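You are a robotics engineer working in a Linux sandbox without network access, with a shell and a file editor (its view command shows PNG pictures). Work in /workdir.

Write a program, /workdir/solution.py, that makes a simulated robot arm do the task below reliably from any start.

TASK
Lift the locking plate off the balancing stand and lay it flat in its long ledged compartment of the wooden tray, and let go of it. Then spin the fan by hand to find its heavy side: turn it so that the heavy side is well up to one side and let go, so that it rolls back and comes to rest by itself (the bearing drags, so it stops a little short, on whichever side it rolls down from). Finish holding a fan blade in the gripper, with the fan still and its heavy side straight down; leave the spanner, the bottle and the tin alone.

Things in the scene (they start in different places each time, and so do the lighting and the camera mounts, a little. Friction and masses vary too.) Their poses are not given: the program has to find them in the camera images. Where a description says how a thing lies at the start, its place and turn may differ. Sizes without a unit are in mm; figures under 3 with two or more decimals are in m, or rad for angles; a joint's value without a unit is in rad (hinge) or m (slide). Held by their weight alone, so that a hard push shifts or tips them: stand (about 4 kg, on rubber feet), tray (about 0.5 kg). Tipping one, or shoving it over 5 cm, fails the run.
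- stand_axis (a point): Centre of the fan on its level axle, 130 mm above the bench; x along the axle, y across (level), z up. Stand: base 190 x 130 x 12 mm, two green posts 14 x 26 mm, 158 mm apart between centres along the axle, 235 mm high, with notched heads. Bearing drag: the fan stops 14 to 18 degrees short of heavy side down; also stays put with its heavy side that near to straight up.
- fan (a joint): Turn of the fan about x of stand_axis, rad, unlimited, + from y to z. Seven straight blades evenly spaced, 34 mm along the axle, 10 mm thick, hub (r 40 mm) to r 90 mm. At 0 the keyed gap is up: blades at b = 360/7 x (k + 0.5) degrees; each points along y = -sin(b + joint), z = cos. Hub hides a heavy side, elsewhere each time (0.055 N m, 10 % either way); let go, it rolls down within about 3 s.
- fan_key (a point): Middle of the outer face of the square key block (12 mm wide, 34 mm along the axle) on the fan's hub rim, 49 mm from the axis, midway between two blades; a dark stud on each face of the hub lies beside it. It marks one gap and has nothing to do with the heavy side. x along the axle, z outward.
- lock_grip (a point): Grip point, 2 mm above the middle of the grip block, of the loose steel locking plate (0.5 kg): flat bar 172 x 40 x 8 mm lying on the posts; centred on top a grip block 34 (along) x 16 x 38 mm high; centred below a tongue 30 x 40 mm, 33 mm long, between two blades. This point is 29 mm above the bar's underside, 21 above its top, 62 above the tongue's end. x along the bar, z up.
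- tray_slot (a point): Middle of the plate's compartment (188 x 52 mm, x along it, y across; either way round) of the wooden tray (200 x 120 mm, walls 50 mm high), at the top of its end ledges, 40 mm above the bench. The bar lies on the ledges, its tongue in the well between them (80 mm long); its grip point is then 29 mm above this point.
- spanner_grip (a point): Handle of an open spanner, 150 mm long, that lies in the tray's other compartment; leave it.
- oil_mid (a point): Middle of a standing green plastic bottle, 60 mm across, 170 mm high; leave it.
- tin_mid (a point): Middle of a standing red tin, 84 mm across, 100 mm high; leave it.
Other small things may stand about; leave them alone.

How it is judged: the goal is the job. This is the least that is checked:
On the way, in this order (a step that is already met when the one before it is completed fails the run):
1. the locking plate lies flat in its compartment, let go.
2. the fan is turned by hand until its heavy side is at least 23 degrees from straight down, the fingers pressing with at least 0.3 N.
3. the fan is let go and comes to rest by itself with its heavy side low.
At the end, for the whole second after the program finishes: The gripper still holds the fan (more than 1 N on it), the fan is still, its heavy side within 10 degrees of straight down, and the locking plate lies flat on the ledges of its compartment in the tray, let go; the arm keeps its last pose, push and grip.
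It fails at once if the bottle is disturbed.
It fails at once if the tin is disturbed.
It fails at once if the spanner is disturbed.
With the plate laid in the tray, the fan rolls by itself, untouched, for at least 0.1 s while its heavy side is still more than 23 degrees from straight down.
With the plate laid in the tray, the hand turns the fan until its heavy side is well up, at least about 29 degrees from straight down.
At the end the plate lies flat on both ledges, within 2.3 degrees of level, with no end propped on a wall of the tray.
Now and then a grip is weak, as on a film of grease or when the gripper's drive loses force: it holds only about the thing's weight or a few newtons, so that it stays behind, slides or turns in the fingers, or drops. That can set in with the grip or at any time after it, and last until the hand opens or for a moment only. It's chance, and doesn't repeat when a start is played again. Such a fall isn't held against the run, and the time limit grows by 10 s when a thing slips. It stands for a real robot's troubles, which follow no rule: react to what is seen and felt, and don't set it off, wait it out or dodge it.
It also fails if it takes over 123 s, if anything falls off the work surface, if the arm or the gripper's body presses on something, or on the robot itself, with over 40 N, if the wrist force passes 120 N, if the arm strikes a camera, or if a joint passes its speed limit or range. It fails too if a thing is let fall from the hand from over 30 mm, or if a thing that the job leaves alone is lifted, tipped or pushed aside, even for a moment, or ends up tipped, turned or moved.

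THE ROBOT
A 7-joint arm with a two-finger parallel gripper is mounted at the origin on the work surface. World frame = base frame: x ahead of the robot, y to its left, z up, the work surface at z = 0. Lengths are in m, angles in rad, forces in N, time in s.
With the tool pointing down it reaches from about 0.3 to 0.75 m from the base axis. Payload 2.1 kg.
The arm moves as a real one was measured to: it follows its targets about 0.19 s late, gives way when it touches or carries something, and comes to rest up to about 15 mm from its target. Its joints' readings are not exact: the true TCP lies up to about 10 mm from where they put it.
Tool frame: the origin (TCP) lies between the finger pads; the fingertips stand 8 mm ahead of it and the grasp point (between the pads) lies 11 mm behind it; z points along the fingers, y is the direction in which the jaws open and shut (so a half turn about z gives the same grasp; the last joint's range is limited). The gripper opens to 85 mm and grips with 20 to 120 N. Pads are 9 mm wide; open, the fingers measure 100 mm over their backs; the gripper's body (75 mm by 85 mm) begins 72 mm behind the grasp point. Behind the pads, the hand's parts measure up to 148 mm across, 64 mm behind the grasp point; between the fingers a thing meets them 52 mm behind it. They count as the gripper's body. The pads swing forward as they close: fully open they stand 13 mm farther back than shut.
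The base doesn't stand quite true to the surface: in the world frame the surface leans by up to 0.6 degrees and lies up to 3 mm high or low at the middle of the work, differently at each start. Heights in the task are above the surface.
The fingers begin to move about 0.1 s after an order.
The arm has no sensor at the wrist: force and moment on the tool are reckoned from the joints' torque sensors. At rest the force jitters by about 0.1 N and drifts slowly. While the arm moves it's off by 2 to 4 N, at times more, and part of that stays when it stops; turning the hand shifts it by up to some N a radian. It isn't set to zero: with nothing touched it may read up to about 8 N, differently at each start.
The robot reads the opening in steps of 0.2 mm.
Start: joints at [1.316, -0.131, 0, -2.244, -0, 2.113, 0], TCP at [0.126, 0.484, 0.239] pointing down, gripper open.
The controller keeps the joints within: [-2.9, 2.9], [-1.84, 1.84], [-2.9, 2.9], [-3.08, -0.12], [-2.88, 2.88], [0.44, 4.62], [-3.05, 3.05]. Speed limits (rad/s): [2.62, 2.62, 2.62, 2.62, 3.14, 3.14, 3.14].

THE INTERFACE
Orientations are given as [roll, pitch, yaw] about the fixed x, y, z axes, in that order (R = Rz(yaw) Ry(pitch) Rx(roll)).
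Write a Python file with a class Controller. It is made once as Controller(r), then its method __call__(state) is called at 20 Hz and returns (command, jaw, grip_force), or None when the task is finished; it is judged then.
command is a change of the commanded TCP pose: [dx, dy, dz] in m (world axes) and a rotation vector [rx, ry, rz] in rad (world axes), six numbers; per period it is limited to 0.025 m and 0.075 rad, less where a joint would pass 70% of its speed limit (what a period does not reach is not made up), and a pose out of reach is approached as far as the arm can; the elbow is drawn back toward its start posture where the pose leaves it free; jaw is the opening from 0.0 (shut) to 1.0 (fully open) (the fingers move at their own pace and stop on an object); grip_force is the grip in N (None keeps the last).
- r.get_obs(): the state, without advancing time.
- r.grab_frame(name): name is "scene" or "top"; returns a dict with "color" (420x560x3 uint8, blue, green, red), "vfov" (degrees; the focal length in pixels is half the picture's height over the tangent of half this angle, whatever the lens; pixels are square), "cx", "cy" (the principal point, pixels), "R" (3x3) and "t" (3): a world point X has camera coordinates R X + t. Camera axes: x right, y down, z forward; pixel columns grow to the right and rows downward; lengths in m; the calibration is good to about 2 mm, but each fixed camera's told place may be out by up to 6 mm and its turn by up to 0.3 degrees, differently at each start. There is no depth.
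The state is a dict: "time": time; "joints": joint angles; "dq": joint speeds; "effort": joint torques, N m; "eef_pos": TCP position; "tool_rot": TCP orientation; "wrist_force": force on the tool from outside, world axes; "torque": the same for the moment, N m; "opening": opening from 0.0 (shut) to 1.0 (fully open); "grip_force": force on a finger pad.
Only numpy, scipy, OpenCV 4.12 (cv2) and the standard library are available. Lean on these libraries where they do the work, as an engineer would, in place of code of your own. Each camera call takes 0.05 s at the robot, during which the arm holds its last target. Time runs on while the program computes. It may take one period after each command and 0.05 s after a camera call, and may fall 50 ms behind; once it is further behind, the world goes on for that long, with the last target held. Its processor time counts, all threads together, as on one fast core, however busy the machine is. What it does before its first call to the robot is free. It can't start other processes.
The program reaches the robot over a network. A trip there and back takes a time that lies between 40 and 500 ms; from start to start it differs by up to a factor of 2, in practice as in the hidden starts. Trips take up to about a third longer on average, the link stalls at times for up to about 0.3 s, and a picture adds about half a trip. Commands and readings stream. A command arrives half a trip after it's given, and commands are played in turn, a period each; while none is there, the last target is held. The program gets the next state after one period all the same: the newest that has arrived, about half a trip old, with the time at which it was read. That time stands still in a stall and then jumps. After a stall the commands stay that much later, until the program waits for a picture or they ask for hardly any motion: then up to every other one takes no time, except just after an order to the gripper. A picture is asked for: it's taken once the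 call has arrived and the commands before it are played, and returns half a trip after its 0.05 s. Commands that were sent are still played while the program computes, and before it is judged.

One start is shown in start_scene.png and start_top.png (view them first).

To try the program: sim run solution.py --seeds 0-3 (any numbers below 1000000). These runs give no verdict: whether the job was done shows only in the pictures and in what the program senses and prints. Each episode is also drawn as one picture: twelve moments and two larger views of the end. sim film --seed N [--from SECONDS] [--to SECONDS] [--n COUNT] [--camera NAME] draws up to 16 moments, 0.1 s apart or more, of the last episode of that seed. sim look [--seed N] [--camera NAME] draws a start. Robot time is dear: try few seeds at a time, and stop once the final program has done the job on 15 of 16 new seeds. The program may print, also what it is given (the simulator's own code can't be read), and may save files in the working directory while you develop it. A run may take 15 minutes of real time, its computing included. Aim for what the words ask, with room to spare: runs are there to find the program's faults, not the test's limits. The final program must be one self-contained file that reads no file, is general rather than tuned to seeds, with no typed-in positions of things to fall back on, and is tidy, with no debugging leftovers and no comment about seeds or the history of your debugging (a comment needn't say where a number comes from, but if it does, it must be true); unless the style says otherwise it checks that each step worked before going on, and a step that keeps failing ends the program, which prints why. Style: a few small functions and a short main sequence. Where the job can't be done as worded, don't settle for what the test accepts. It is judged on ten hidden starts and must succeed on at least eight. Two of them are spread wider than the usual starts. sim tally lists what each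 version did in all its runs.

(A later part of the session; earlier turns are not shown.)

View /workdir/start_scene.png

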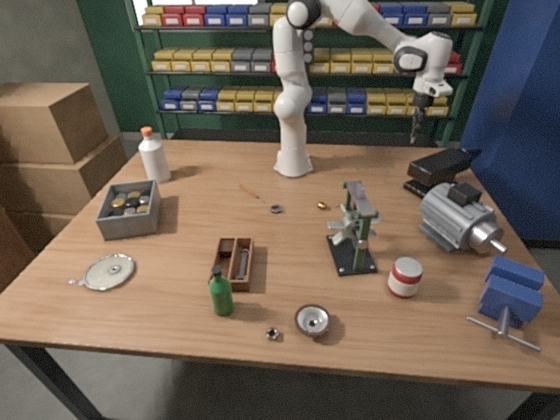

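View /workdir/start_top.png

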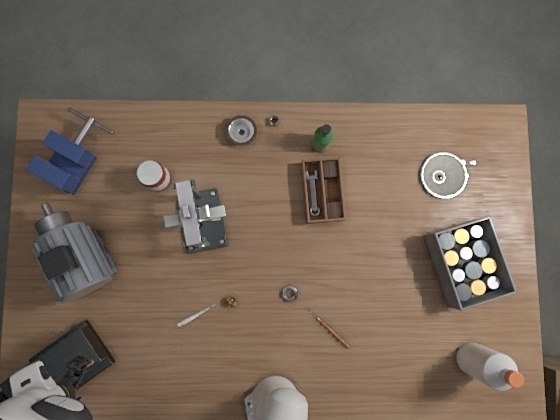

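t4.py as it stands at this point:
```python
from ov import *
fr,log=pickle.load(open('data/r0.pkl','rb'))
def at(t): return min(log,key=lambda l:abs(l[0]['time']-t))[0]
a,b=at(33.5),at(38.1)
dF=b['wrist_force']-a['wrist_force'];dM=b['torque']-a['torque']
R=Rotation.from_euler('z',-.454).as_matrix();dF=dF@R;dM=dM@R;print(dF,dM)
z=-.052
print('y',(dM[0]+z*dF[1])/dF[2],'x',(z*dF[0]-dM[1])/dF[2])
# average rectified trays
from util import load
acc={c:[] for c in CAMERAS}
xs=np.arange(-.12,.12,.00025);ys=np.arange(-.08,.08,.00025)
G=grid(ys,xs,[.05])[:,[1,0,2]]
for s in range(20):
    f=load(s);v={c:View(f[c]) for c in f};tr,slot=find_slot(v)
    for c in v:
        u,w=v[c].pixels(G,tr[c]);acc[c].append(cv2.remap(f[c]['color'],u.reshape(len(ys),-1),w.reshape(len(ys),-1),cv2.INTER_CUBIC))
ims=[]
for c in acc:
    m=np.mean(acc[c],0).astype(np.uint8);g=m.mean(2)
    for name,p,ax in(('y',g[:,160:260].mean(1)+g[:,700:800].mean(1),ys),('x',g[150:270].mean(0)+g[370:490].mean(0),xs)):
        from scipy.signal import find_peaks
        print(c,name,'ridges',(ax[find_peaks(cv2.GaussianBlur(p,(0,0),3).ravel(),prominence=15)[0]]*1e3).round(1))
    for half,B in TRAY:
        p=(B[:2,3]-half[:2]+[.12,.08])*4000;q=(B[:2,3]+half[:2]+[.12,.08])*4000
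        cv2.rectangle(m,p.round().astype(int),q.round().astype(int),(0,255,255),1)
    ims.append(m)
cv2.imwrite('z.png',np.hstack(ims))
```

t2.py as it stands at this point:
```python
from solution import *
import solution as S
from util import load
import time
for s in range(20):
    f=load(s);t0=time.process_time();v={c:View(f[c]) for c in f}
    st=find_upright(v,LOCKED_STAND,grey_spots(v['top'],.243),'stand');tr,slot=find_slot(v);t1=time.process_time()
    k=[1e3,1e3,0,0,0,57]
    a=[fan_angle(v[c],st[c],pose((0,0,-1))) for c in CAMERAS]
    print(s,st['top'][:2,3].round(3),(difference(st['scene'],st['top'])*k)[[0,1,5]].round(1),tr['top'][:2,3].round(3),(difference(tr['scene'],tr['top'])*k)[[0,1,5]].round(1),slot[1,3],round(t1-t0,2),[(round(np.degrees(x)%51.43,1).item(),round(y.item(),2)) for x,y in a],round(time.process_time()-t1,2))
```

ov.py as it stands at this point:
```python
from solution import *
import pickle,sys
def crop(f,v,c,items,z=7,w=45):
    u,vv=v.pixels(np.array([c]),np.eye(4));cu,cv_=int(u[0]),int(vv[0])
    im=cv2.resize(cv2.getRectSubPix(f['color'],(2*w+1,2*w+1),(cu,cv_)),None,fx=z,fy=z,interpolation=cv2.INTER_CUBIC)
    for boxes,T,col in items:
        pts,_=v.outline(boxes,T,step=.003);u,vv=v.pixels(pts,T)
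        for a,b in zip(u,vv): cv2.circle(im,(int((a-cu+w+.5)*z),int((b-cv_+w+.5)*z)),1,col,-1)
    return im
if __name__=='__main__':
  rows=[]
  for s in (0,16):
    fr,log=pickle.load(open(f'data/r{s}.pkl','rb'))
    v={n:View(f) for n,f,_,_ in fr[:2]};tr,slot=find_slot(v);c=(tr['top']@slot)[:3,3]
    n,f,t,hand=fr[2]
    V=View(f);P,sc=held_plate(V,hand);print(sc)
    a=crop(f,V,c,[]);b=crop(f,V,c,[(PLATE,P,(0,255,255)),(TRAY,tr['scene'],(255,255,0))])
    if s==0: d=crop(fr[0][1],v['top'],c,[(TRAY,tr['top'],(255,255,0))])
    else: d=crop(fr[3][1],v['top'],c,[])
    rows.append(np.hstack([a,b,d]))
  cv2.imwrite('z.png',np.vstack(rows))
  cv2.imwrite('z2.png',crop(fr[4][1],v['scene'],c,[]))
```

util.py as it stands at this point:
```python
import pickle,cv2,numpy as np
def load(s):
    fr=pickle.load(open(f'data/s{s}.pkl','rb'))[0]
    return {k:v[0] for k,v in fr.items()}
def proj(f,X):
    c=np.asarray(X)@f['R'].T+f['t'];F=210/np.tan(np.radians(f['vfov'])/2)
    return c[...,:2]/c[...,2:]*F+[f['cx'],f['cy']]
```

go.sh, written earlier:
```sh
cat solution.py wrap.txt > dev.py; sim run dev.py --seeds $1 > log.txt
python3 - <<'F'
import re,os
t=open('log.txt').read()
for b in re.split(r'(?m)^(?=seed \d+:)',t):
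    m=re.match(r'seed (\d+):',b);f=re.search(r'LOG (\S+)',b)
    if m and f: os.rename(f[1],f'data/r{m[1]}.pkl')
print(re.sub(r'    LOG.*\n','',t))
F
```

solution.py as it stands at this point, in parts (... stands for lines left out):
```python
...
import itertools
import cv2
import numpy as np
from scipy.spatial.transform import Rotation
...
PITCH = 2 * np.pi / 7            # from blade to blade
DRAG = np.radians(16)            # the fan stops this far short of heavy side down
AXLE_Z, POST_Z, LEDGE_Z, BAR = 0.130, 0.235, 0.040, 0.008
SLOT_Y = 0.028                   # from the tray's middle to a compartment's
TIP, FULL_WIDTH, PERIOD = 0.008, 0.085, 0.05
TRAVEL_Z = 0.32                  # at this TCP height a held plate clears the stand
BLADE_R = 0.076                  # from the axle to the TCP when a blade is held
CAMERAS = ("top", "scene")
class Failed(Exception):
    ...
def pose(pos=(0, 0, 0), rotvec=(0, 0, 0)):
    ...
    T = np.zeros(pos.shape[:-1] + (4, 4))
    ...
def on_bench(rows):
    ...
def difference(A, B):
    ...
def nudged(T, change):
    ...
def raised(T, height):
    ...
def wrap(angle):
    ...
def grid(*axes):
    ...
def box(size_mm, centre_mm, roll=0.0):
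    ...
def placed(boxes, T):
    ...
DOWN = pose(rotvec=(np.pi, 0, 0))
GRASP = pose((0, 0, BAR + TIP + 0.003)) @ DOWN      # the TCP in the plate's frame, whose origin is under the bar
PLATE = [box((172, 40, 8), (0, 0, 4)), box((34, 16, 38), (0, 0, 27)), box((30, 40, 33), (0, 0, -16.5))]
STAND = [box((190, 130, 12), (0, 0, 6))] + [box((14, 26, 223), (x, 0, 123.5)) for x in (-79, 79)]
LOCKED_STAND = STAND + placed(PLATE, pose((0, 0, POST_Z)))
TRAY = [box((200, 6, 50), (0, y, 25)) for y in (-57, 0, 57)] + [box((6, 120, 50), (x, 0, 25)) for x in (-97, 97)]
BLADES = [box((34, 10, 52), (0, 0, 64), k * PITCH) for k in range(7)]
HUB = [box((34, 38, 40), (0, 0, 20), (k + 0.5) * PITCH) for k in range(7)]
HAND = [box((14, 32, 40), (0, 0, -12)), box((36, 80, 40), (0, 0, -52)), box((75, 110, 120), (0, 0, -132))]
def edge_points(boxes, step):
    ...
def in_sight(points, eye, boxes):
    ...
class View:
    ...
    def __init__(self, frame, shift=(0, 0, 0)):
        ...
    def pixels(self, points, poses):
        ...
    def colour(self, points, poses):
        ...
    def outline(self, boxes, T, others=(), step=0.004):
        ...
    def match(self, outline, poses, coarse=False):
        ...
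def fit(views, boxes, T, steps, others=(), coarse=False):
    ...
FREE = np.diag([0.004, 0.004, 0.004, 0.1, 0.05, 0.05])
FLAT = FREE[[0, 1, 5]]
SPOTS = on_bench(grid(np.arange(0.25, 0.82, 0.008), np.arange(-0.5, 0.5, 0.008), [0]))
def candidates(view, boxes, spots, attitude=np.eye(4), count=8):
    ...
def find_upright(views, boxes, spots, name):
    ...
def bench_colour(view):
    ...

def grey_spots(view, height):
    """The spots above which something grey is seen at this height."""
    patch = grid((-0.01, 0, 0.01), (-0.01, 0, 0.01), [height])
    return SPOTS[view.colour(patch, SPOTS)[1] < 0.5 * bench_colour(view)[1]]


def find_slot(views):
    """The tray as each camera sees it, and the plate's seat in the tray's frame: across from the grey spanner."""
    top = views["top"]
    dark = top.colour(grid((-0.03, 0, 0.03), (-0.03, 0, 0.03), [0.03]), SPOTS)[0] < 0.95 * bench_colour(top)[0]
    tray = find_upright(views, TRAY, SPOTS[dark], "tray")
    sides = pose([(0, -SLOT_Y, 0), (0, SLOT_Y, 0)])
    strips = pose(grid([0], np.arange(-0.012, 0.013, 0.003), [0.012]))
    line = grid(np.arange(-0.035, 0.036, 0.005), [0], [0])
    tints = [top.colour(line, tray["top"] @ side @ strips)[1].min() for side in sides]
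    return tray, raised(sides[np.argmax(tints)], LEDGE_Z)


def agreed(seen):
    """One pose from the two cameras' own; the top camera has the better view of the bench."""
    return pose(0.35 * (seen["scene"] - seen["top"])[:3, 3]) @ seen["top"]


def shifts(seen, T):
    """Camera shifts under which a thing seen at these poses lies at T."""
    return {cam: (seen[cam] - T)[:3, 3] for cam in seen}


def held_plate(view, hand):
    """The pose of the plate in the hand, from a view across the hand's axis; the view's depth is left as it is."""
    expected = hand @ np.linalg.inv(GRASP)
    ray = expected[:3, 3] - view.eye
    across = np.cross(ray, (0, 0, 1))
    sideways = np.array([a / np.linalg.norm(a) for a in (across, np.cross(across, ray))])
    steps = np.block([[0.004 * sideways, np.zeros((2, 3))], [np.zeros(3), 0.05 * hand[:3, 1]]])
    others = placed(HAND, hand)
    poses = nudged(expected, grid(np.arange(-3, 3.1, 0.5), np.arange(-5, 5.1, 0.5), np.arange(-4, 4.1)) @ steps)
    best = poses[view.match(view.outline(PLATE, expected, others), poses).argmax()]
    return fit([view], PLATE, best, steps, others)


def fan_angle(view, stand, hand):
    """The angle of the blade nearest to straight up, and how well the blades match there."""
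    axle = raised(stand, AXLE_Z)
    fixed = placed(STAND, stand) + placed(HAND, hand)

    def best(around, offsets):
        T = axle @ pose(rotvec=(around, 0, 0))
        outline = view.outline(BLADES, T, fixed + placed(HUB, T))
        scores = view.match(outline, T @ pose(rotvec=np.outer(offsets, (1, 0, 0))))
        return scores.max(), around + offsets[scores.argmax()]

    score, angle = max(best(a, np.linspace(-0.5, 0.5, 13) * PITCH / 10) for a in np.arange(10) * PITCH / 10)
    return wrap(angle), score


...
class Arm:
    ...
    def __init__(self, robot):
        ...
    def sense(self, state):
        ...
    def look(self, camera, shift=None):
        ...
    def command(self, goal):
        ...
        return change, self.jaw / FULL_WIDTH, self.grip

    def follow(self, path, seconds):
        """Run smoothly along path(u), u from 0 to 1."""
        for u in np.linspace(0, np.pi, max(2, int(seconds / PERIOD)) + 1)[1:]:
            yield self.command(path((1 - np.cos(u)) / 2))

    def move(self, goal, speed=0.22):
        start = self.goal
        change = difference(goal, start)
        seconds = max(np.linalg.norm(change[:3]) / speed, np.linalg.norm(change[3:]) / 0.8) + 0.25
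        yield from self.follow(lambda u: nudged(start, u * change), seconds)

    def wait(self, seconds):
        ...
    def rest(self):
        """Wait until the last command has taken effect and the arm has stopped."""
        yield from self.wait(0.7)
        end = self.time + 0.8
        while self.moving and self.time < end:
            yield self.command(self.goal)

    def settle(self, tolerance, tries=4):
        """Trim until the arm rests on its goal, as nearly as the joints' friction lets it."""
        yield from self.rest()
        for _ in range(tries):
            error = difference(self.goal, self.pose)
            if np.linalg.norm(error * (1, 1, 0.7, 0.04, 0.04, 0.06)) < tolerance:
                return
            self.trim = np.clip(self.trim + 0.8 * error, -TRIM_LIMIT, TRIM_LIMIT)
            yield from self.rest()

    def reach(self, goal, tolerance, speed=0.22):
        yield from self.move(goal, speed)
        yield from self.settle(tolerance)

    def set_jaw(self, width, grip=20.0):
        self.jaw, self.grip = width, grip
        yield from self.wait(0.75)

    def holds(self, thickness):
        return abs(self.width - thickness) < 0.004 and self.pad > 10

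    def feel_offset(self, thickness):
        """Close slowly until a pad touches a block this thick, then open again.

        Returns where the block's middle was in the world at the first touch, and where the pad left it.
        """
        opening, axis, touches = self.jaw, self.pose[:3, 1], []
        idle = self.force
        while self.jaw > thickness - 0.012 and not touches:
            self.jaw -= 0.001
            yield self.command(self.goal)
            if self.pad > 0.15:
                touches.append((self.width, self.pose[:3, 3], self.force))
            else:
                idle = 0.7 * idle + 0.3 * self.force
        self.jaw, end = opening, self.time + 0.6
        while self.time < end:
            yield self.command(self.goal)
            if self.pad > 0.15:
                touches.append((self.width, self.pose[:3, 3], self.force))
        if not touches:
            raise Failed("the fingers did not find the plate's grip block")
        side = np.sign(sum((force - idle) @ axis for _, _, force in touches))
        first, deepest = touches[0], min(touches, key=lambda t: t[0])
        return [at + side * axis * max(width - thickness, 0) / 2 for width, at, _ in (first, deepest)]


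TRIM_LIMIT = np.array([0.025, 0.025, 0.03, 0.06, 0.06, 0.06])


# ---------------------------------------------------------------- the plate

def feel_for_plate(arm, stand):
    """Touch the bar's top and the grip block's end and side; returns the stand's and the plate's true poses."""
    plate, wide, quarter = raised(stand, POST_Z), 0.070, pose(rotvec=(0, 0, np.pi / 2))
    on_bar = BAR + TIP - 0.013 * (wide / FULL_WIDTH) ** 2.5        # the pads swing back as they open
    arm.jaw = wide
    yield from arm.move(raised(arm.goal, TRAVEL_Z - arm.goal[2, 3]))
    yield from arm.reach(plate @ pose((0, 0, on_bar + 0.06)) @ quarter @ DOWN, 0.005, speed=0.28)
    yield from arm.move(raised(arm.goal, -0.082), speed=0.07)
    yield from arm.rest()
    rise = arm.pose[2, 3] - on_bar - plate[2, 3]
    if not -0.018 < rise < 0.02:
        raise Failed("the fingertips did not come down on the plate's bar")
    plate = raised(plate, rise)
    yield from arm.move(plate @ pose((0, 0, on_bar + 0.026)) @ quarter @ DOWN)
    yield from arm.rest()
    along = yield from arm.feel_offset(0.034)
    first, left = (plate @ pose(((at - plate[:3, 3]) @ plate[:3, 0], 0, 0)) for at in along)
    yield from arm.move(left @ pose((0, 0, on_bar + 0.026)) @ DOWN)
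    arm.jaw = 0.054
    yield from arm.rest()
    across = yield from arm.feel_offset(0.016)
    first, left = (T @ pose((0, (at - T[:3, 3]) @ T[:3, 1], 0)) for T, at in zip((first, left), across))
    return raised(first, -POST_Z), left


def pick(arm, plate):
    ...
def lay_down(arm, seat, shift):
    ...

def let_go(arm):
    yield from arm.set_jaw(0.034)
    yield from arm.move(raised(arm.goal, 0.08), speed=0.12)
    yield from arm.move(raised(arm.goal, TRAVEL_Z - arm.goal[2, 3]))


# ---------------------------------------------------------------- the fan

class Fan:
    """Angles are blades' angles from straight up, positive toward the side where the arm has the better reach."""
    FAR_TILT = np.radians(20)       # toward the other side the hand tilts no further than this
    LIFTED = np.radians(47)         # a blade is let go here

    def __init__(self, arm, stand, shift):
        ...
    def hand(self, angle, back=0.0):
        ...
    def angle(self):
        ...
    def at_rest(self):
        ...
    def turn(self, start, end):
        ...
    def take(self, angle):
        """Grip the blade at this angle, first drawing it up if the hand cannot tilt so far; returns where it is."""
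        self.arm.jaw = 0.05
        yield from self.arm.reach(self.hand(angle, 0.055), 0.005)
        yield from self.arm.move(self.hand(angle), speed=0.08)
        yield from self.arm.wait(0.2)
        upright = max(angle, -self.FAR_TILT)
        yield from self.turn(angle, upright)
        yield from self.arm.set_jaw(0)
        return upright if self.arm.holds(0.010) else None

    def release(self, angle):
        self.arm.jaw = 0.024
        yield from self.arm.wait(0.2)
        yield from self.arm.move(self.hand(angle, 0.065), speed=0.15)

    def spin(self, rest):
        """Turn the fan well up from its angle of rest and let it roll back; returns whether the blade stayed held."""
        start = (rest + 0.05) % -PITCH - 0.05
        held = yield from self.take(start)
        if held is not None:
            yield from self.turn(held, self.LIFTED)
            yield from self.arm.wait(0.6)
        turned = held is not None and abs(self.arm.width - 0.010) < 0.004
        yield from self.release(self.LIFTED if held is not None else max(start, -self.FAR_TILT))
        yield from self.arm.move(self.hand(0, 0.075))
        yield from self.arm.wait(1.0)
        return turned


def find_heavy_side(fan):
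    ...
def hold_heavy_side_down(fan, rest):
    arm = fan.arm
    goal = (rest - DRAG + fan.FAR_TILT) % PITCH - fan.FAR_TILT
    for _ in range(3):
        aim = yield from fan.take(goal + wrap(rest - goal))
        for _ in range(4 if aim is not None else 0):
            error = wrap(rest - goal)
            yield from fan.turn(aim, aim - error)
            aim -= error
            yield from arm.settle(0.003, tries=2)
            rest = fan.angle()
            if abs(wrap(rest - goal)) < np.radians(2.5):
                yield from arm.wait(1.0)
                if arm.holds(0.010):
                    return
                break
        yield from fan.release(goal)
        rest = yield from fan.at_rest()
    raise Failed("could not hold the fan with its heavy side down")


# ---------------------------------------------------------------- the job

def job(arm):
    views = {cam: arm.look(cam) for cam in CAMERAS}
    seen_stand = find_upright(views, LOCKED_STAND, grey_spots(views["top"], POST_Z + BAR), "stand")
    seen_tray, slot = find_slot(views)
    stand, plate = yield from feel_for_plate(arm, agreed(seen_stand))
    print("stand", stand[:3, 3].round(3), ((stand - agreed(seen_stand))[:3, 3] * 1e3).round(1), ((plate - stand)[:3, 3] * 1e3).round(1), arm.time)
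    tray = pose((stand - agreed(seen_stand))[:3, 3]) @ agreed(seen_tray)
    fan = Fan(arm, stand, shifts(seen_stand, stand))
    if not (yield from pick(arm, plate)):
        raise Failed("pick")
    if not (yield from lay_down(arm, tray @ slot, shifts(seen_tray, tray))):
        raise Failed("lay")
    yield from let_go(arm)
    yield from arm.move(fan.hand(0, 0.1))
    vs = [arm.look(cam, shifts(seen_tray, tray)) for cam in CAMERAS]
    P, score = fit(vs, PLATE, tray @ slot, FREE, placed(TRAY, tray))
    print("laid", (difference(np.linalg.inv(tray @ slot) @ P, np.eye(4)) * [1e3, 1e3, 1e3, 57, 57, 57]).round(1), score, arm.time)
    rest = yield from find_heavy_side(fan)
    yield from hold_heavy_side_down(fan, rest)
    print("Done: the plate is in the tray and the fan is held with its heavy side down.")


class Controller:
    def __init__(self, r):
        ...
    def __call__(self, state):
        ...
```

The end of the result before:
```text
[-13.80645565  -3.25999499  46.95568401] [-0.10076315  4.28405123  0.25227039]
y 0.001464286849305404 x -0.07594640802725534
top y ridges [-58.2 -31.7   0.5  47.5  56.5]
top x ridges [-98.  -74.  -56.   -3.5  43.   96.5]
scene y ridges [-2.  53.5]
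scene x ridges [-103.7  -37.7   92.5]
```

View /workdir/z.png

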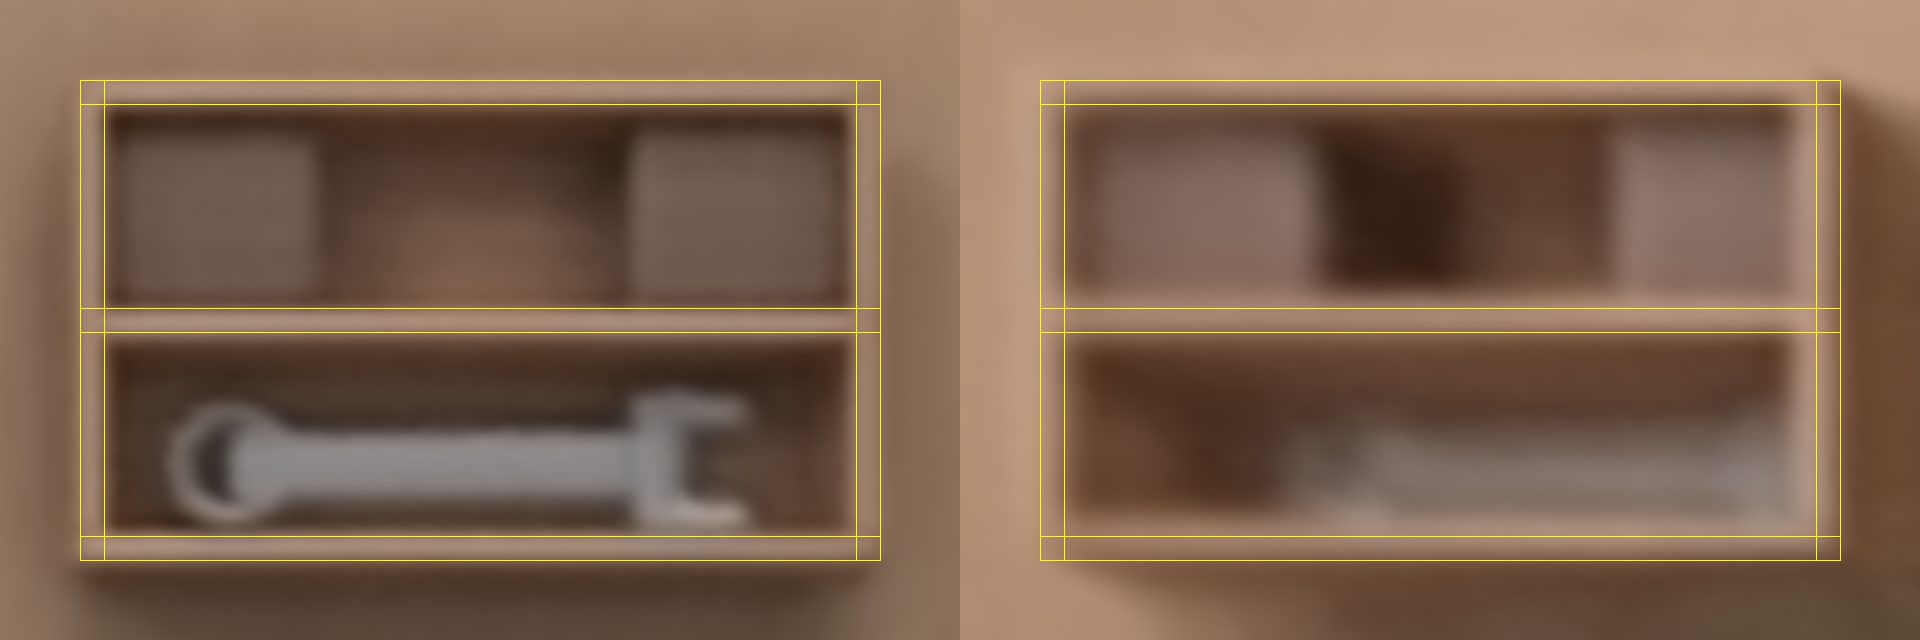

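```bash
cd /workdir; python3 - <<'E'
t=open('solution.py').read()
def between(a,b,new):
    global t
    i=t.index(a);j=t.index(b,i);t=t[:i]+new+t[j:]
between('def fit(','FREE = ','''def climb(score, T, steps, scales=(0.5, 0.25, 0.1)):
    """Hill-climb from pose T along the rows of `steps` (shift and rotation vector); returns pose and score."""
    moves = grid(*[(0, -1, 1)] * len(steps)) @ steps
    for scale in scales:
        for _ in range(8):
            poses = nudged(T, scale * moves)
            scores = score(poses)
            T = poses[scores.argmax()]
            if scores.argmax() == 0:
                break
    return T, scores.max()


def fit(views, boxes, T, steps, others=(), coarse=False):
    """The pose near T at which the model best matches the views, and the match."""
    outlines = [(view, view.outline(boxes, T, others, 0.008 if coarse else 0.004)) for view in views]

    def score(poses):
        return np.mean([view.match(outline, poses, coarse) for view, outline in outlines], 0)

    return climb(score, T, steps, (1, 0.5)) if coarse else climb(score, T, steps)


''')
between('FREE = ','SPOTS =','''FLAT = np.diag([0.004, 0.004, 0.004, 0.05, 0.05, 0.05])[[0, 1, 5]]
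''')
between('def find_slot','def agreed','''def fit_rim(view, tray, sides):
    """Refine the tray on the light rim round its darker compartments; its outer edges are confused by shadows."""
    def rings(margin):
        return edge_points([box((188 + margin, 52 + margin, 0), (0, 1000 * y, 50)) for y in sides], 0.004)[0]

    rim, inside = rings(5), rings(-5)
    return climb(lambda poses: view.colour(rim, poses)[0] - view.colour(inside, poses)[0], tray, FLAT)[0]


def find_tray(views):
    """The tray as each camera sees it, and the plate's seat in the tray's frame: across from the grey spanner."""
    top, sides = views["top"], (-SLOT_Y, SLOT_Y)
    dark = top.colour(grid((-0.03, 0, 0.03), (-0.03, 0, 0.03), [0.03]), SPOTS)[0] < 0.95 * bench_colour(top)[0]
    rough = find_upright(views, TRAY, SPOTS[dark], "tray")
    tray = {cam: fit_rim(views[cam], T, sides) for cam, T in rough.items()}
    line = grid(np.arange(-0.035, 0.036, 0.005), [0], [0.012])
    strips = [tray["top"] @ pose(grid([0], y + np.arange(-0.012, 0.013, 0.003), [0])) for y in sides]
    return tray, pose((0, sides[np.argmax([top.colour(line, s)[1].min() for s in strips])], LEDGE_Z))


''')
t=t.replace("find_slot","find_tray")
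open('solution.py','w').write(t)
E
sed -i 's/find_slot/find_tray/' t2.py t4.py ov.py; python3 t4.py; python3 t2.py
```

View /workdir/z.png

```text
[-13.80645565  -3.25999499  46.95568401] [-0.10076315  4.28405123  0.25227039]
y 0.001464286849305404 x -0.07594640802725534
top y ridges [-58.2 -31.2   0.5  47.3  56.3]
top x ridges [-97.2 -73.2 -55.2  -2.7  43.8  97. ]
scene y ridges [-59.2   0.5  56.3]
scene x ridges [-99.  -32.7  97.3]
0 [0.634 0.093] [-18.2  -2.    0.3] [ 0.592 -0.179] [-16.4  -4.2   0.6] -0.028 0.84 [(19.3, 1.63), (19.7, 0.86)] 0.06
1 [0.622 0.198] [10.  -8.4  0.7] [ 0.559 -0.263] [11.6 -8.2  0.4] -0.028 0.57 [(30.4, 1.46), (33.4, 1.15)] 0.06
2 [0.481 0.214] [-6.   3.8 -1.1] [ 0.598 -0.176] [-3.4  5.8  0.3] -0.028 0.59 [(30.9, 1.73), (33.0, 1.23)] 0.06
3 [0.498 0.013] [6.  4.8 0.9] [ 0.505 -0.206] [3.  5.8 0.3] -0.028 0.54 [(19.3, 1.71), (18.0, 1.1)] 0.06
4 [0.646 0.25 ] [-7.4  2.4  0. ] [ 0.507 -0.118] [-7.8 -3.   0.6] -0.028 0.59 [(18.0, 1.72), (19.7, 1.09)] 0.06
5 [0.649 0.134] [-1.2 -1.4  0.7] [ 0.491 -0.206] [ 3.  -5.4  0.7] -0.028 0.55 [(32.1, 1.46), (33.0, 1.28)] 0.06
6 [0.594 0.084] [ 1.6 -0.2  0.6] [ 0.641 -0.273] [ 2.4  2.  -0. ] -0.028 0.54 [(20.1, 1.0), (18.9, 1.09)] 0.06
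7 [0.696 0.165] [-6.2  5.  -0.9] [ 0.55  -0.229] [-5.4  3.4  0.4] -0.028 0.57 [(31.7, 1.39), (32.6, 1.31)] 0.06
8 [0.488 0.108] [8.  2.  0.4] [ 0.394 -0.262] [6.6 3.  0.4] -0.028 0.59 [(21.4, 2.32), (21.0, 1.17)] 0.06
9 [0.5   0.026] [-2.4  3.4 -0.7] [ 0.532 -0.223] [-8.4  0.6  0.4] -0.028 0.55 [(19.3, 1.75), (18.9, 1.34)] 0.06
10 [0.575 0.151] [-1.2  7.  -0.1] [ 0.58  -0.351] [4.  4.6 0.3] -0.028 0.56 [(29.6, 1.87), (30.9, 1.07)] 0.06
11 [0.517 0.091] [ 8.6 -3.4 -0.6] [ 0.662 -0.231] [ 5. -3. -0.] -0.028 0.59 [(31.7, 2.19), (31.7, 0.83)] 0.06
12 [0.616 0.237] [ 5.2 -4.2  0.1] [ 0.496 -0.276] [ 2.  -3.  -0.1] -0.028 0.58 [(33.4, 1.27), (31.3, 1.57)] 0.06
13 [0.625 0.241] [-8.  -4.   0.7] [ 0.587 -0.287] [-6.2 -0.6  0.1] -0.028 0.55 [(19.7, 1.44), (18.4, 1.31)] 0.06
14 [0.662 0.236] [ 2.2 -2.8  0.1] [ 0.586 -0.294] [ 1.4 -1.2 -0.3] -0.028 0.58 [(18.9, 1.05), (19.3, 1.42)] 0.06
15 [0.508 0.233] [ 6.2 -4.4  0.4] [ 0.623 -0.258] [ 7.4  1.  -0.3] -0.028 0.63 [(19.7, 0.9), (20.1, 1.38)] 0.06
16 [0.473 0.188] [12.4  9.  -0.7] [ 0.553 -0.288] [ 5.8 12.6  0.3] -0.028 0.69 [(31.3, 1.53), (31.3, 1.59)] 0.06
17 [0.562 0.229] [ 5.4 -5.   0. ] [ 0.484 -0.224] [12.  -6.8  0. ] -0.028 0.6 [(19.3, 1.53), (19.7, 1.11)] 0.06
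18 [0.685 0.206] [ 2.4 -0.6 -0. ] [ 0.583 -0.277] [ 2.8  2.2 -0.4] -0.028 0.59 [(33.9, 1.02), (31.7, 1.41)] 0.06
19 [0.576 0.103] [-8.6 -3.4 -1. ] [ 0.591 -0.176] [-9.6 -5.4  0.3] -0.028 0.63 [(19.7, 1.76), (19.3, 0.97)] 0.06
```

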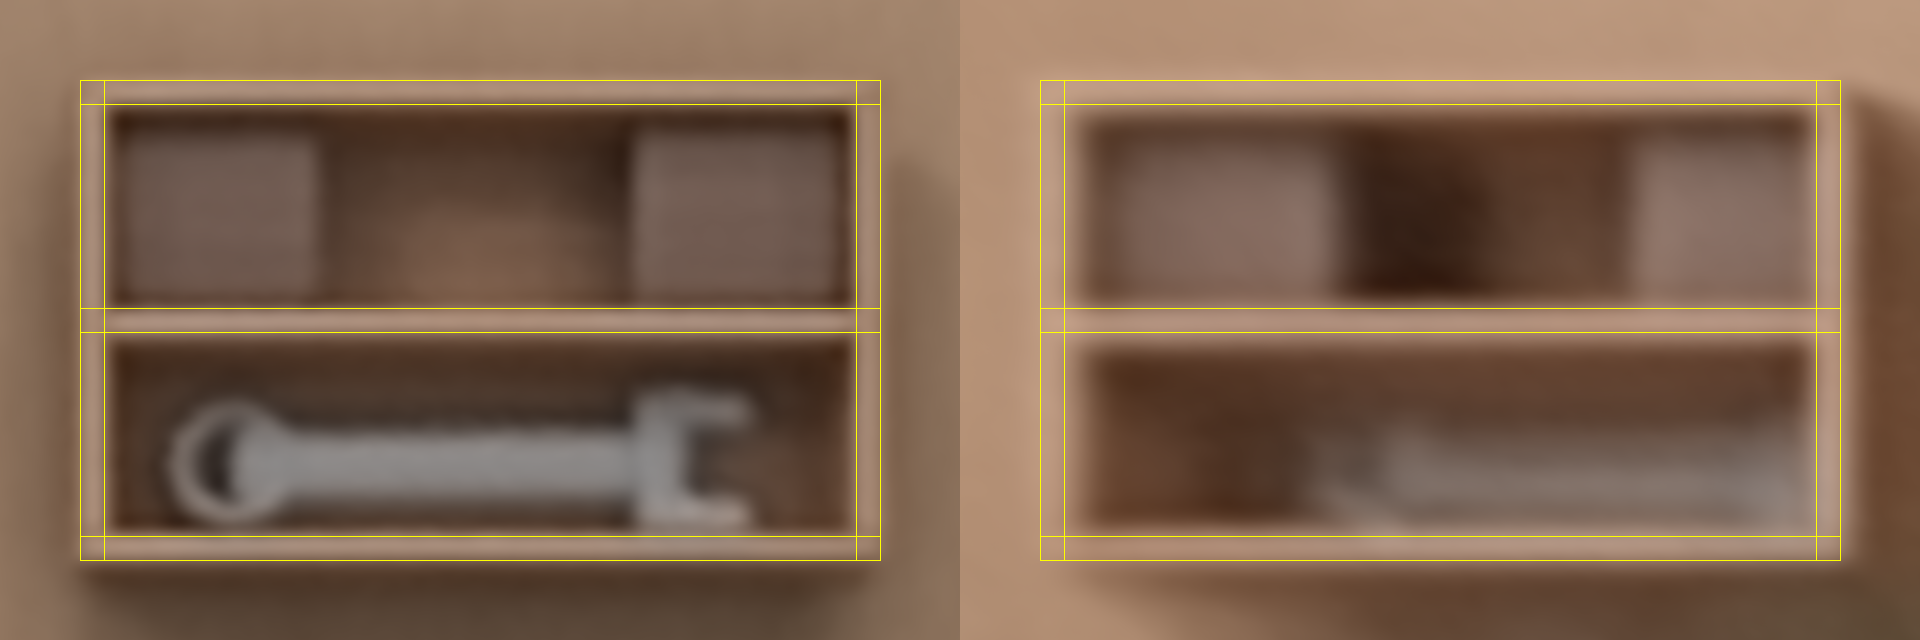

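```bash
cd /workdir; cat > t5.py <<'E'
from ov import *
from util import load
rows=[[],[]]
for s in(11,18,9,17):
    f=load(s);v={c:View(f[c]) for c in f};tr,slot=find_tray(v)
    for i,c in enumerate(CAMERAS): rows[i].append(crop(f[c],v[c],tr[c][:3,3]+[0,0,.04],[([box((188,52,0),(0,y,50)) for y in(-28,28)],tr[c],(0,255,255))],z=6,w=40))
cv2.imwrite('z.png',np.vstack([np.hstack(r) for r in rows]))
E
python3 t5.py
```

View /workdir/z.png

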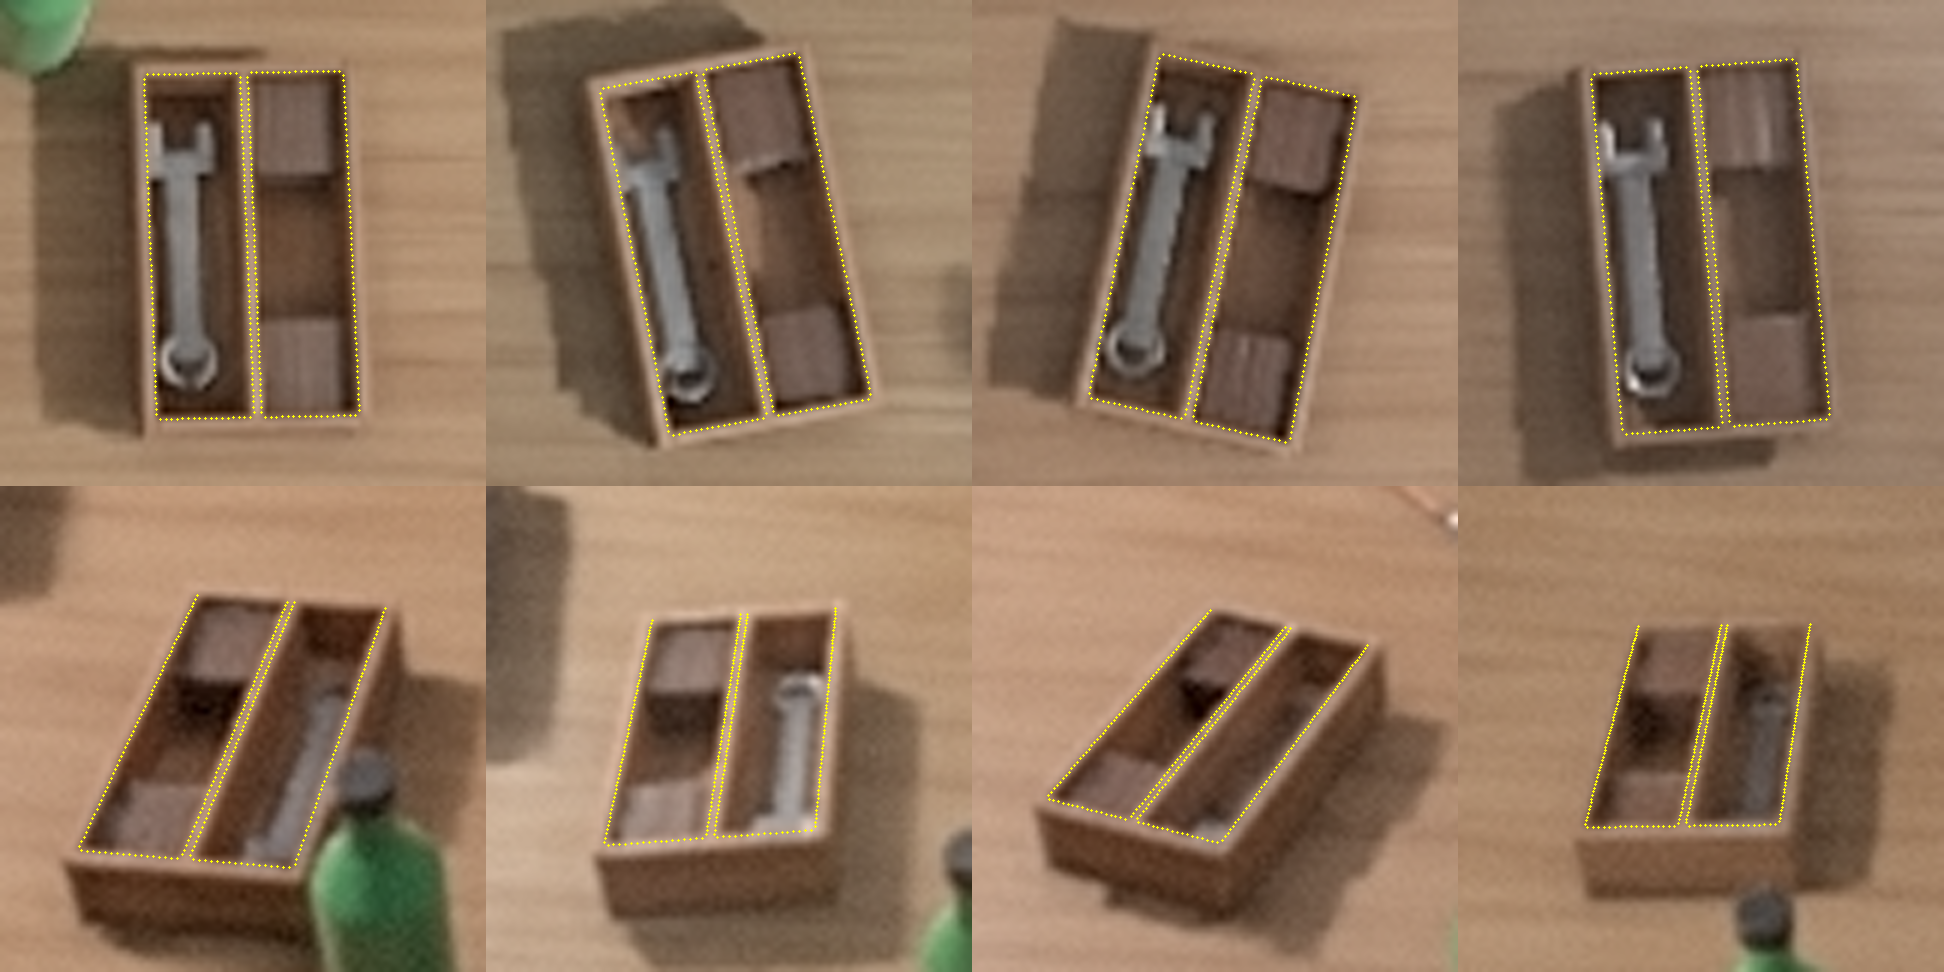

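```bash
cd /workdir; python3 - <<'E'
t=open('solution.py').read()
def between(a,b,new):
    global t
    i=t.index(a);j=t.index(b,i);t=t[:i]+new+t[j:]
def rep(a,b):
    global t
    assert a in t,a; t=t.replace(a,b)
rep('''CAMERAS =''','''SAG = 0.013                      # the arm gives way this far under the plate
TRIM_LIMIT = np.array([0.02, 0.02, 0.03, 0.06, 0.06, 0.06])
CAMERAS =''')
rep('''TRIM_LIMIT = np.array([0.025, 0.025, 0.03, 0.06, 0.06, 0.06])


''','')
rep('''def wrap(''','''def aloft(T):
    return raised(T, TRAVEL_Z - T[2, 3])


def wrap(''')
rep('''FLAT = np.diag([0.004, 0.004, 0.004, 0.05, 0.05, 0.05])[[0, 1, 5]]
''','''FREE = np.diag([0.004, 0.004, 0.004, 0.05, 0.05, 0.05])
FLAT = FREE[[0, 1, 5]]
''')
between('def held_plate','def fan_angle','''def find_plate(views, stand, tray):
    """The plate wherever it came down: on the stand, level or tipped on an end, or on its side."""
    others = placed(STAND, stand) + placed(TRAY, tray)
    level = pose((0, 0, LEDGE_Z))
    lies = [pose(rotvec=(0, pitch, 0)) for pitch in (-0.43, 0, 0.43)]
    lies += [pose((0, side * 0.0, -0.02), (side * np.pi / 2, 0, 0)) for side in (-1, 1)]
    starts = [raised(stand, POST_Z)]
    for T in candidates(views[0], PLATE, grey_spots(views[0], LEDGE_Z + BAR), level, count=6):
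        starts += [T @ lie for lie in lies]
    rough = sorted((fit(views, PLATE, T, FREE[[0, 1, 2, 5]], others, True) for T in starts), key=lambda f: -f[1])
    fits = [fit(views, PLATE, T, np.vstack([FREE[[0, 1, 2, 5]], np.r_[0, 0, 0, 0.1 * T[:3, 1]]]), others)
            for T, _ in rough[:4]]
    print([(T[:3, 3].round(3), round(float(s), 2)) for T, s in fits])
    return max(fits, key=lambda f: f[1])


def held_plate(view, hand):
    """The pose of the plate in the hand, which one view gives but for its depth."""
    expected = hand @ np.linalg.inv(GRASP)
    ray = expected[:3, 3] - view.eye
    across = np.cross(ray, (0, 0, 1))
    across, up = (a / np.linalg.norm(a) for a in (across, np.cross(across, ray)))
    steps = np.array([np.r_[0.004 * across, 0, 0, 0], np.r_[0.004 * up, 0, 0, 0], np.r_[0, 0, 0, 0.05 * hand[:3, 1]]])
    others = placed(HAND, hand)
    poses = nudged(expected, grid(np.arange(-3, 3.1, 0.5), np.arange(-7, 3.1, 0.5), np.arange(-6, 6.1)) @ steps)
    best = poses[view.match(view.outline(PLATE, expected, others), poses).argmax()]
    plate, score = fit([view], PLATE, best, steps, others)
    print("held", (difference(plate, expected) * [1e3, 1e3, 1e3, 57, 57, 57]).round(1), score)
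    # More of a drop than calibration explains is a slide down the fingers, which has a part along the ray.
    slide = max((expected - plate)[:3, 3] @ up - 0.005, 0) / up[2]
    return pose(-slide * ray[2] * ray / (ray @ ray)) @ plate


''')
between('    def settle','    def set_jaw','''    def settle(self, tolerance, tries=3):
        """Trim until the arm rests on its goal, as nearly as the joints' friction lets it."""
        yield from self.rest()
        for _ in range(tries):
            error = difference(self.goal, self.pose)
            if np.linalg.norm(error * (1, 1, 0.5, 0.03, 0.03, 0.06)) < tolerance:
                return
            self.trim = np.clip(self.trim + 0.8 * error, -TRIM_LIMIT, TRIM_LIMIT)
            yield from self.rest()

    def reach(self, goal, tolerance, speed=0.25):
        yield from self.move(goal, speed)
        yield from self.settle(tolerance)

''')
rep("def move(self, goal, speed=0.22)","def move(self, goal, speed=0.25)")
between('    def holds','    def feel_offset','''    def spans(self, thickness):
        """Whether the closed fingers are kept apart by something this thick."""
        return abs(self.width - thickness + 0.002) < 0.004

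    def close_on(self, thickness, grip):
        """Close, and close anew if the grip comes out weak; returns whether the thing is held."""
        for _ in range(2):
            yield from self.set_jaw(0, grip)
            if self.pad < grip / 2:
                yield from self.wait(0.3)
            if self.pad > grip / 2 or not self.spans(thickness):
                break
            yield from self.set_jaw(thickness + 0.008)
        return self.jaw == 0 and self.spans(thickness)

''')
rep("yield from arm.move(raised(arm.goal, TRAVEL_Z - arm.goal[2, 3]))\n    yield from arm.reach(plate","yield from arm.move(aloft(arm.goal))\n    yield from arm.reach(plate")
rep("-0.082), speed=0.07","-0.078), speed=0.07")
rep("if not -0.018 < rise < 0.02:","if abs(rise) > 0.022 or arm.pad < 0.15:")
between('def pick(','# ---------------------------------------------------------------- the fan','''class Tray:
    """Where the tray is for the arm, and the camera shifts that make each camera see it there."""

    def __init__(self, seen, slot, offset):
        self.pose, self.slot = pose(offset) @ agreed(seen), slot
        self.shift = shifts(seen, self.pose)

    @property
    def seat(self):
        return self.pose @ self.slot

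    def slide(self, eye, height):
        """Take a felt height into account: move along the line of sight, so the camera still sees it in place."""
        ray = self.seat[:3, 3] - eye
        change = ray * height / ray[2]
        self.pose = pose(change) @ self.pose
        self.shift["top"] = self.shift["top"] - change

    def holds_plate(self, top):
        """Follow the tray in case it was pushed; returns whether the plate lies within its compartment's walls."""
        spanner_side = [-self.slot[1, 3]]
        now = fit_rim(top, fit([top], TRAY, self.pose, FLAT, coarse=True)[0], spanner_side)
        print("tray moved", (difference(now, self.pose) * [1e3, 1e3, 1e3, 57, 57, 57]).round(1))
        if np.linalg.norm((now - self.pose)[:3, 3]) > 0.002:
            self.pose = now
        plate, score = fit([top], PLATE, self.seat, FLAT)
        corners = grid((-0.086, 0.086), (-0.02, 0.02), [0], [1]) @ (np.linalg.inv(self.seat) @ plate).T
        saturation = top.colour(grid(np.linspace(-0.075, 0.075, 11), (-0.012, 0.012), [BAR]), plate[None])[1][0]
        print("laid", (difference(np.linalg.inv(self.seat) @ plate, np.eye(4)) * [1e3, 1e3, 1e3, 57, 57, 57]).round(1), score, saturation)
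        return saturation < 0.6 * bench_colour(top)[1] and (np.abs(corners[:, :2]) < (0.0935, 0.0265)).all()


def pick(arm, plate):
    """Grip the plate by its block and lift it to travel height; returns whether it came along."""
    arm.jaw = 0.036
    yield from arm.reach(plate @ GRASP, 0.004, speed=0.08)
    if not (yield from arm.close_on(0.016, 100.0)):
        return False
    arm.trim[2] += SAG
    yield from arm.move(aloft(arm.goal), speed=0.12)
    yield from arm.wait(0.3)
    return arm.spans(0.016)


def lay_down(arm, tray):
    """Line the held plate up with its seat by sight and lower it until it rests there or is lost."""
    grasp = GRASP
    yield from arm.move(aloft(tray.seat @ grasp))
    for _ in range(3):
        if not arm.spans(0.016):
            return
        yield from arm.reach(raised(tray.seat, 0.065) @ grasp, 0.008)
        if not arm.spans(0.016):
            return
        view = arm.look("scene", tray.shift)
        yield from arm.wait(PERIOD)
        grasp = np.linalg.inv(held_plate(view, arm.pose)) @ arm.pose
        yield from arm.reach(raised(tray.seat, 0.056) @ grasp, 0.002)
        yield from arm.move(raised(tray.seat, 0.02) @ grasp, speed=0.06)
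        yield from arm.rest()
        height = (arm.pose @ np.linalg.inv(grasp) - tray.seat)[2, 3]
        print("mid", (difference(arm.pose, tray.seat @ grasp) * [1e3, 1e3, 1e3, 57, 57, 57]).round(1), arm.force.round(1))
        if height < 0.032:
            arm.trim[:2] += 0.6 * (arm.goal - arm.pose)[:2, 3]
            yield from arm.move(raised(tray.seat, -0.02) @ grasp, speed=0.04)
            yield from arm.rest()
            print("down", (difference(arm.pose, tray.seat @ grasp) * [1e3, 1e3, 1e3, 57, 57, 57]).round(1), arm.force.round(1))
            return
        tray.slide(view.eye, height - 0.043)        # the tongue stands on a wall
    raise Failed("the plate's tongue does not go into the compartment")


def let_go(arm):
    yield from arm.set_jaw(0.034)
    arm.trim[2] = 0
    yield from arm.move(aloft(arm.goal))


def stow_plate(arm, plate, stand, tray, home):
    """Lay the plate in the tray, finding and picking it up again if it slips or lands askew."""
    for _ in range(4):
        if (yield from pick(arm, plate)):
            yield from lay_down(arm, tray)
        yield from let_go(arm)
        yield from arm.move(aloft(stand @ DOWN), speed=0.3)
        yield from arm.wait(0.2)
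        if tray.holds_plate(arm.look("top", tray.shift)):
            return
        yield from arm.move(aloft(home), speed=0.3)
        plate, score = find_plate([arm.look(cam, tray.shift) for cam in CAMERAS], stand, tray.pose)
        print("found", plate.round(3), score, arm.time)
        if plate[2, 2] < 0.7:
            raise Failed("the plate has fallen over and its grip block cannot be reached")
        plate = raised(plate, 0.003)
        yield from arm.move(aloft(stand @ DOWN), speed=0.3)
        yield from arm.move(aloft(plate @ GRASP))
        yield from arm.reach(plate @ pose((0, 0, 0.05)) @ GRASP, 0.004)
    raise Failed("the plate does not stay in the fingers or does not lie flat in the tray")


''')
between('        yield from self.arm.set_jaw(0)\n','    def release','''        return upright if (yield from self.arm.close_on(0.010, 20.0)) else None

''')
rep("abs(self.arm.width - 0.010) < 0.004","self.arm.spans(0.010)")
rep("yield from arm.settle(0.003, tries=2)","yield from arm.rest()")
rep("if arm.holds(0.010):","if arm.spans(0.010) and arm.pad > 10:")
between('def job(arm)','class Controller','''def job(arm):
    home, views = arm.pose, {cam: arm.look(cam) for cam in CAMERAS}
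    seen_stand = find_upright(views, LOCKED_STAND, grey_spots(views["top"], POST_Z + BAR), "stand")
    seen_tray, slot = find_tray(views)
    stand, plate = yield from feel_for_plate(arm, agreed(seen_stand))
    print("stand", stand[:3, 3].round(3), ((stand - agreed(seen_stand))[:3, 3] * 1e3).round(1), ((plate - stand)[:3, 3] * 1e3).round(1), arm.time)
    tray = Tray(seen_tray, slot, (stand - agreed(seen_stand))[:3, 3])
    yield from stow_plate(arm, plate, stand, tray, home)
    fan = Fan(arm, stand, shifts(seen_stand, stand))
    rest = yield from find_heavy_side(fan)
    yield from hold_heavy_side_down(fan, rest)
    print("Done: the plate is in the tray and the fan is held with its heavy side down.")


''')
open('solution.py','w').write(t)
E
bash go.sh 0,7,8,11
```

```text
seed 0: ran (74.78 s, 0.76 s of it while the program computed)
  peaks (forces smoothed over 0.04 s; joint_speed as a share of its limit): {'wrist_N': 16.97, 'joint_speed': 0.7}
  printed:
    stand [0.635 0.09  0.01 ] [ 7.5 -2.5  9.6] [ -2.2   1.6 235. ] 19.3917
    held [-1.6 -0.1  1.8 -0.1 -0.3  0. ] 1.5594801
    mid [-0.3 -0.  19.5 -0.2  0.3 -0.7] [ 4.9 -2.4 -9.9]
    down [ 1.3 -0.5 -1.7 -0.3 -0.2 -0.7] [ 0.8 -1.3  1.4]
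    tray moved [0.  0.4 0.  0.  0.  0. ]
    laid [ 5.3  3.7  0.   0.   0.  -1. ] 2.4488301 0.008745082
      fan 37.2 1.7 1.22
      fan 38.4 1.7 1.21
      fan 52.2 1.7 1.23
      fan 52.8 0.9 1.2
      fan 64.7 1.7 1.24
      fan 65.3 0.9 1.21
      fan 72.1 -12.9 1.07
    Done: the plate is in the tray and the fan is held with its heavy side down.
seed 7: ran (105.13 s, 1.01 s of it while the program computed)
  peaks (forces smoothed over 0.04 s; joint_speed as a share of its limit): {'wrist_N': 15.85, 'joint_speed': 0.54}
  printed:
    stand [0.704 0.168 0.01 ] [10.4  2.1 10.3] [ -3.2  -2.9 235. ] 18.925
    held [-1.3  1.7  0.8 -0.8 -2.3  0. ] 1.5150276
    mid [-3.1  1.2 21.2  0.6  1.3 -0. ] [ 0.6 -4.8 -3.2]
    down [ 0.7 -1.4 -3.2  0.3  0.9  0. ] [-2.6 -3.3  3.6]
    tray moved [0.6 0.  0.  0.  0.  0.3]
    laid [ 7.9  3.6  0.   0.   0.  -1.1] 2.415674 0.0041855755
    [(array([ 0.558, -0.252,  0.046]), 2.07), (array([ 0.558, -0.252,  0.047]), 2.01), (array([ 0.557, -0.232,  0.037]), 1.03), (array([ 0.561, -0.233,  0.038]), 1.13)]
    found [[ 0.945  0.328  0.005  0.558]
     [-0.328  0.945 -0.002 -0.252]
     [-0.005 -0.     1.     0.046]
     [ 0.     0.     0.     1.   ]] 2.0694492 40.3083
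    held [ 2.4  3.7 -4.6  0.5  1.3  0. ] 1.3588374
    mid [-4.2  1.8 24.8 -0.2  0.1 -0.2] [ 0.7 -4.9 -2.1]
    down [-1.7  0.2 -4.1 -0.4 -0.  -0.2] [-0.5 -4.5  4.9]
    tray moved [4.  2.4 0.  0.  0.  0. ]
    laid [-2.6 -1.9  0.   0.   0.   0.3] 2.9866884 0.005018194
      fan 69.6 14.6 1.29
      fan 70.5 14.6 1.28
      fan 83.3 -4.3 1.45
      fan 83.9 -4.7 1.45
      fan 95.2 -4.3 1.45
      fan 95.9 -4.3 1.46
      fan 102.5 -21.4 1.29
    Done: the plate is in the tray and the fan is held with its heavy side down.
seed 8: ran (90.37 s, 0.91 s of it while the program computed)
  peaks (forces smoothed over 0.04 s; joint_speed as a share of its limit): {'wrist_N': 13.19, 'joint_speed': 0.35}
  printed:
    stand [0.496 0.111 0.005] [4.7 2.8 4.8] [  2.7  -4.  235. ] 20.6833
    held [-0.1  6.4 -3.4  0.3  1.2  0. ] 1.2703772
    mid [-0.4  1.1 19.8  0.1  0.  -0. ] [-0.9  4.  -0.6]
    down [ 0.8  0.1 -2.   0.  -0.3  0. ] [-2.9  4.6 11.1]
    tray moved [0.  0.6 0.  0.  0.  0. ]
    laid [-0.3 -0.7  0.   0.   0.  -0.3] 2.8164473 0.024501197
      fan 41.8 -21.0 1.18
      fan 43.1 -21.0 1.18
      fan 55.7 -9.0 1.31
      fan 56.6 -8.1 1.31
      fan 66.9 23.1 1.11
      fan 67.5 23.1 1.16
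      fan 78.9 21.9 1.08
      fan 79.6 23.1 1.16
      fan 80.2 23.1 1.16
      fan 87.6 7.7 1.29
    Done: the plate is in the tray and the fan is held with its heavy side down.
seed 11: ran (85.29 s, 0.88 s of it while the program computed)
  peaks (forces smoothed over 0.04 s; joint_speed as a share of its limit): {'wrist_N': 13.07, 'joint_speed': 0.46}
  printed:
    stand [0.529 0.091 0.002] [9.  0.9 2.3] [ -1.8  -2.4 235. ] 21.1417
    held [ 0.2  5.3 -3.   0.  -1.1 -0. ] 2.149976
    mid [ 1.2 -1.  19.8  0.1  0.4  0.3] [-3.2  3.  -4.4]
    down [ 2.6 -1.2  4.2 -0.2 -0.1  0.4] [-7.1  4.8  6.6]
    tray moved [0.  0.4 0.  0.  0.  0. ]
    laid [-0.  -3.   0.   0.   0.  -0.4] 3.169929 0.012690841
      fan 39.0 -13.7 1.07
      fan 40.2 -13.7 1.08
      fan 52.3 -13.7 1.05
      fan 53.0 -13.7 1.01
      fan 62.4 -13.7 1.06
      fan 63.1 -13.7 1.07
      fan 72.6 -13.7 1.07
      fan 73.3 -13.7 1.05
      fan 82.7 -13.7 1.08
      fan 83.3 -13.7 1.05
    Stopped: the fan does not roll back to the same place twice.
seed 0 drawn, picture: /workdir/pics/film_29_0.png
seed 7 drawn, picture: /workdir/pics/film_29_7.png
seed 8 drawn, picture: /workdir/pics/film_29_8.png
seed 11 drawn, picture: /workdir/pics/film_29_11.png
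4 run
```

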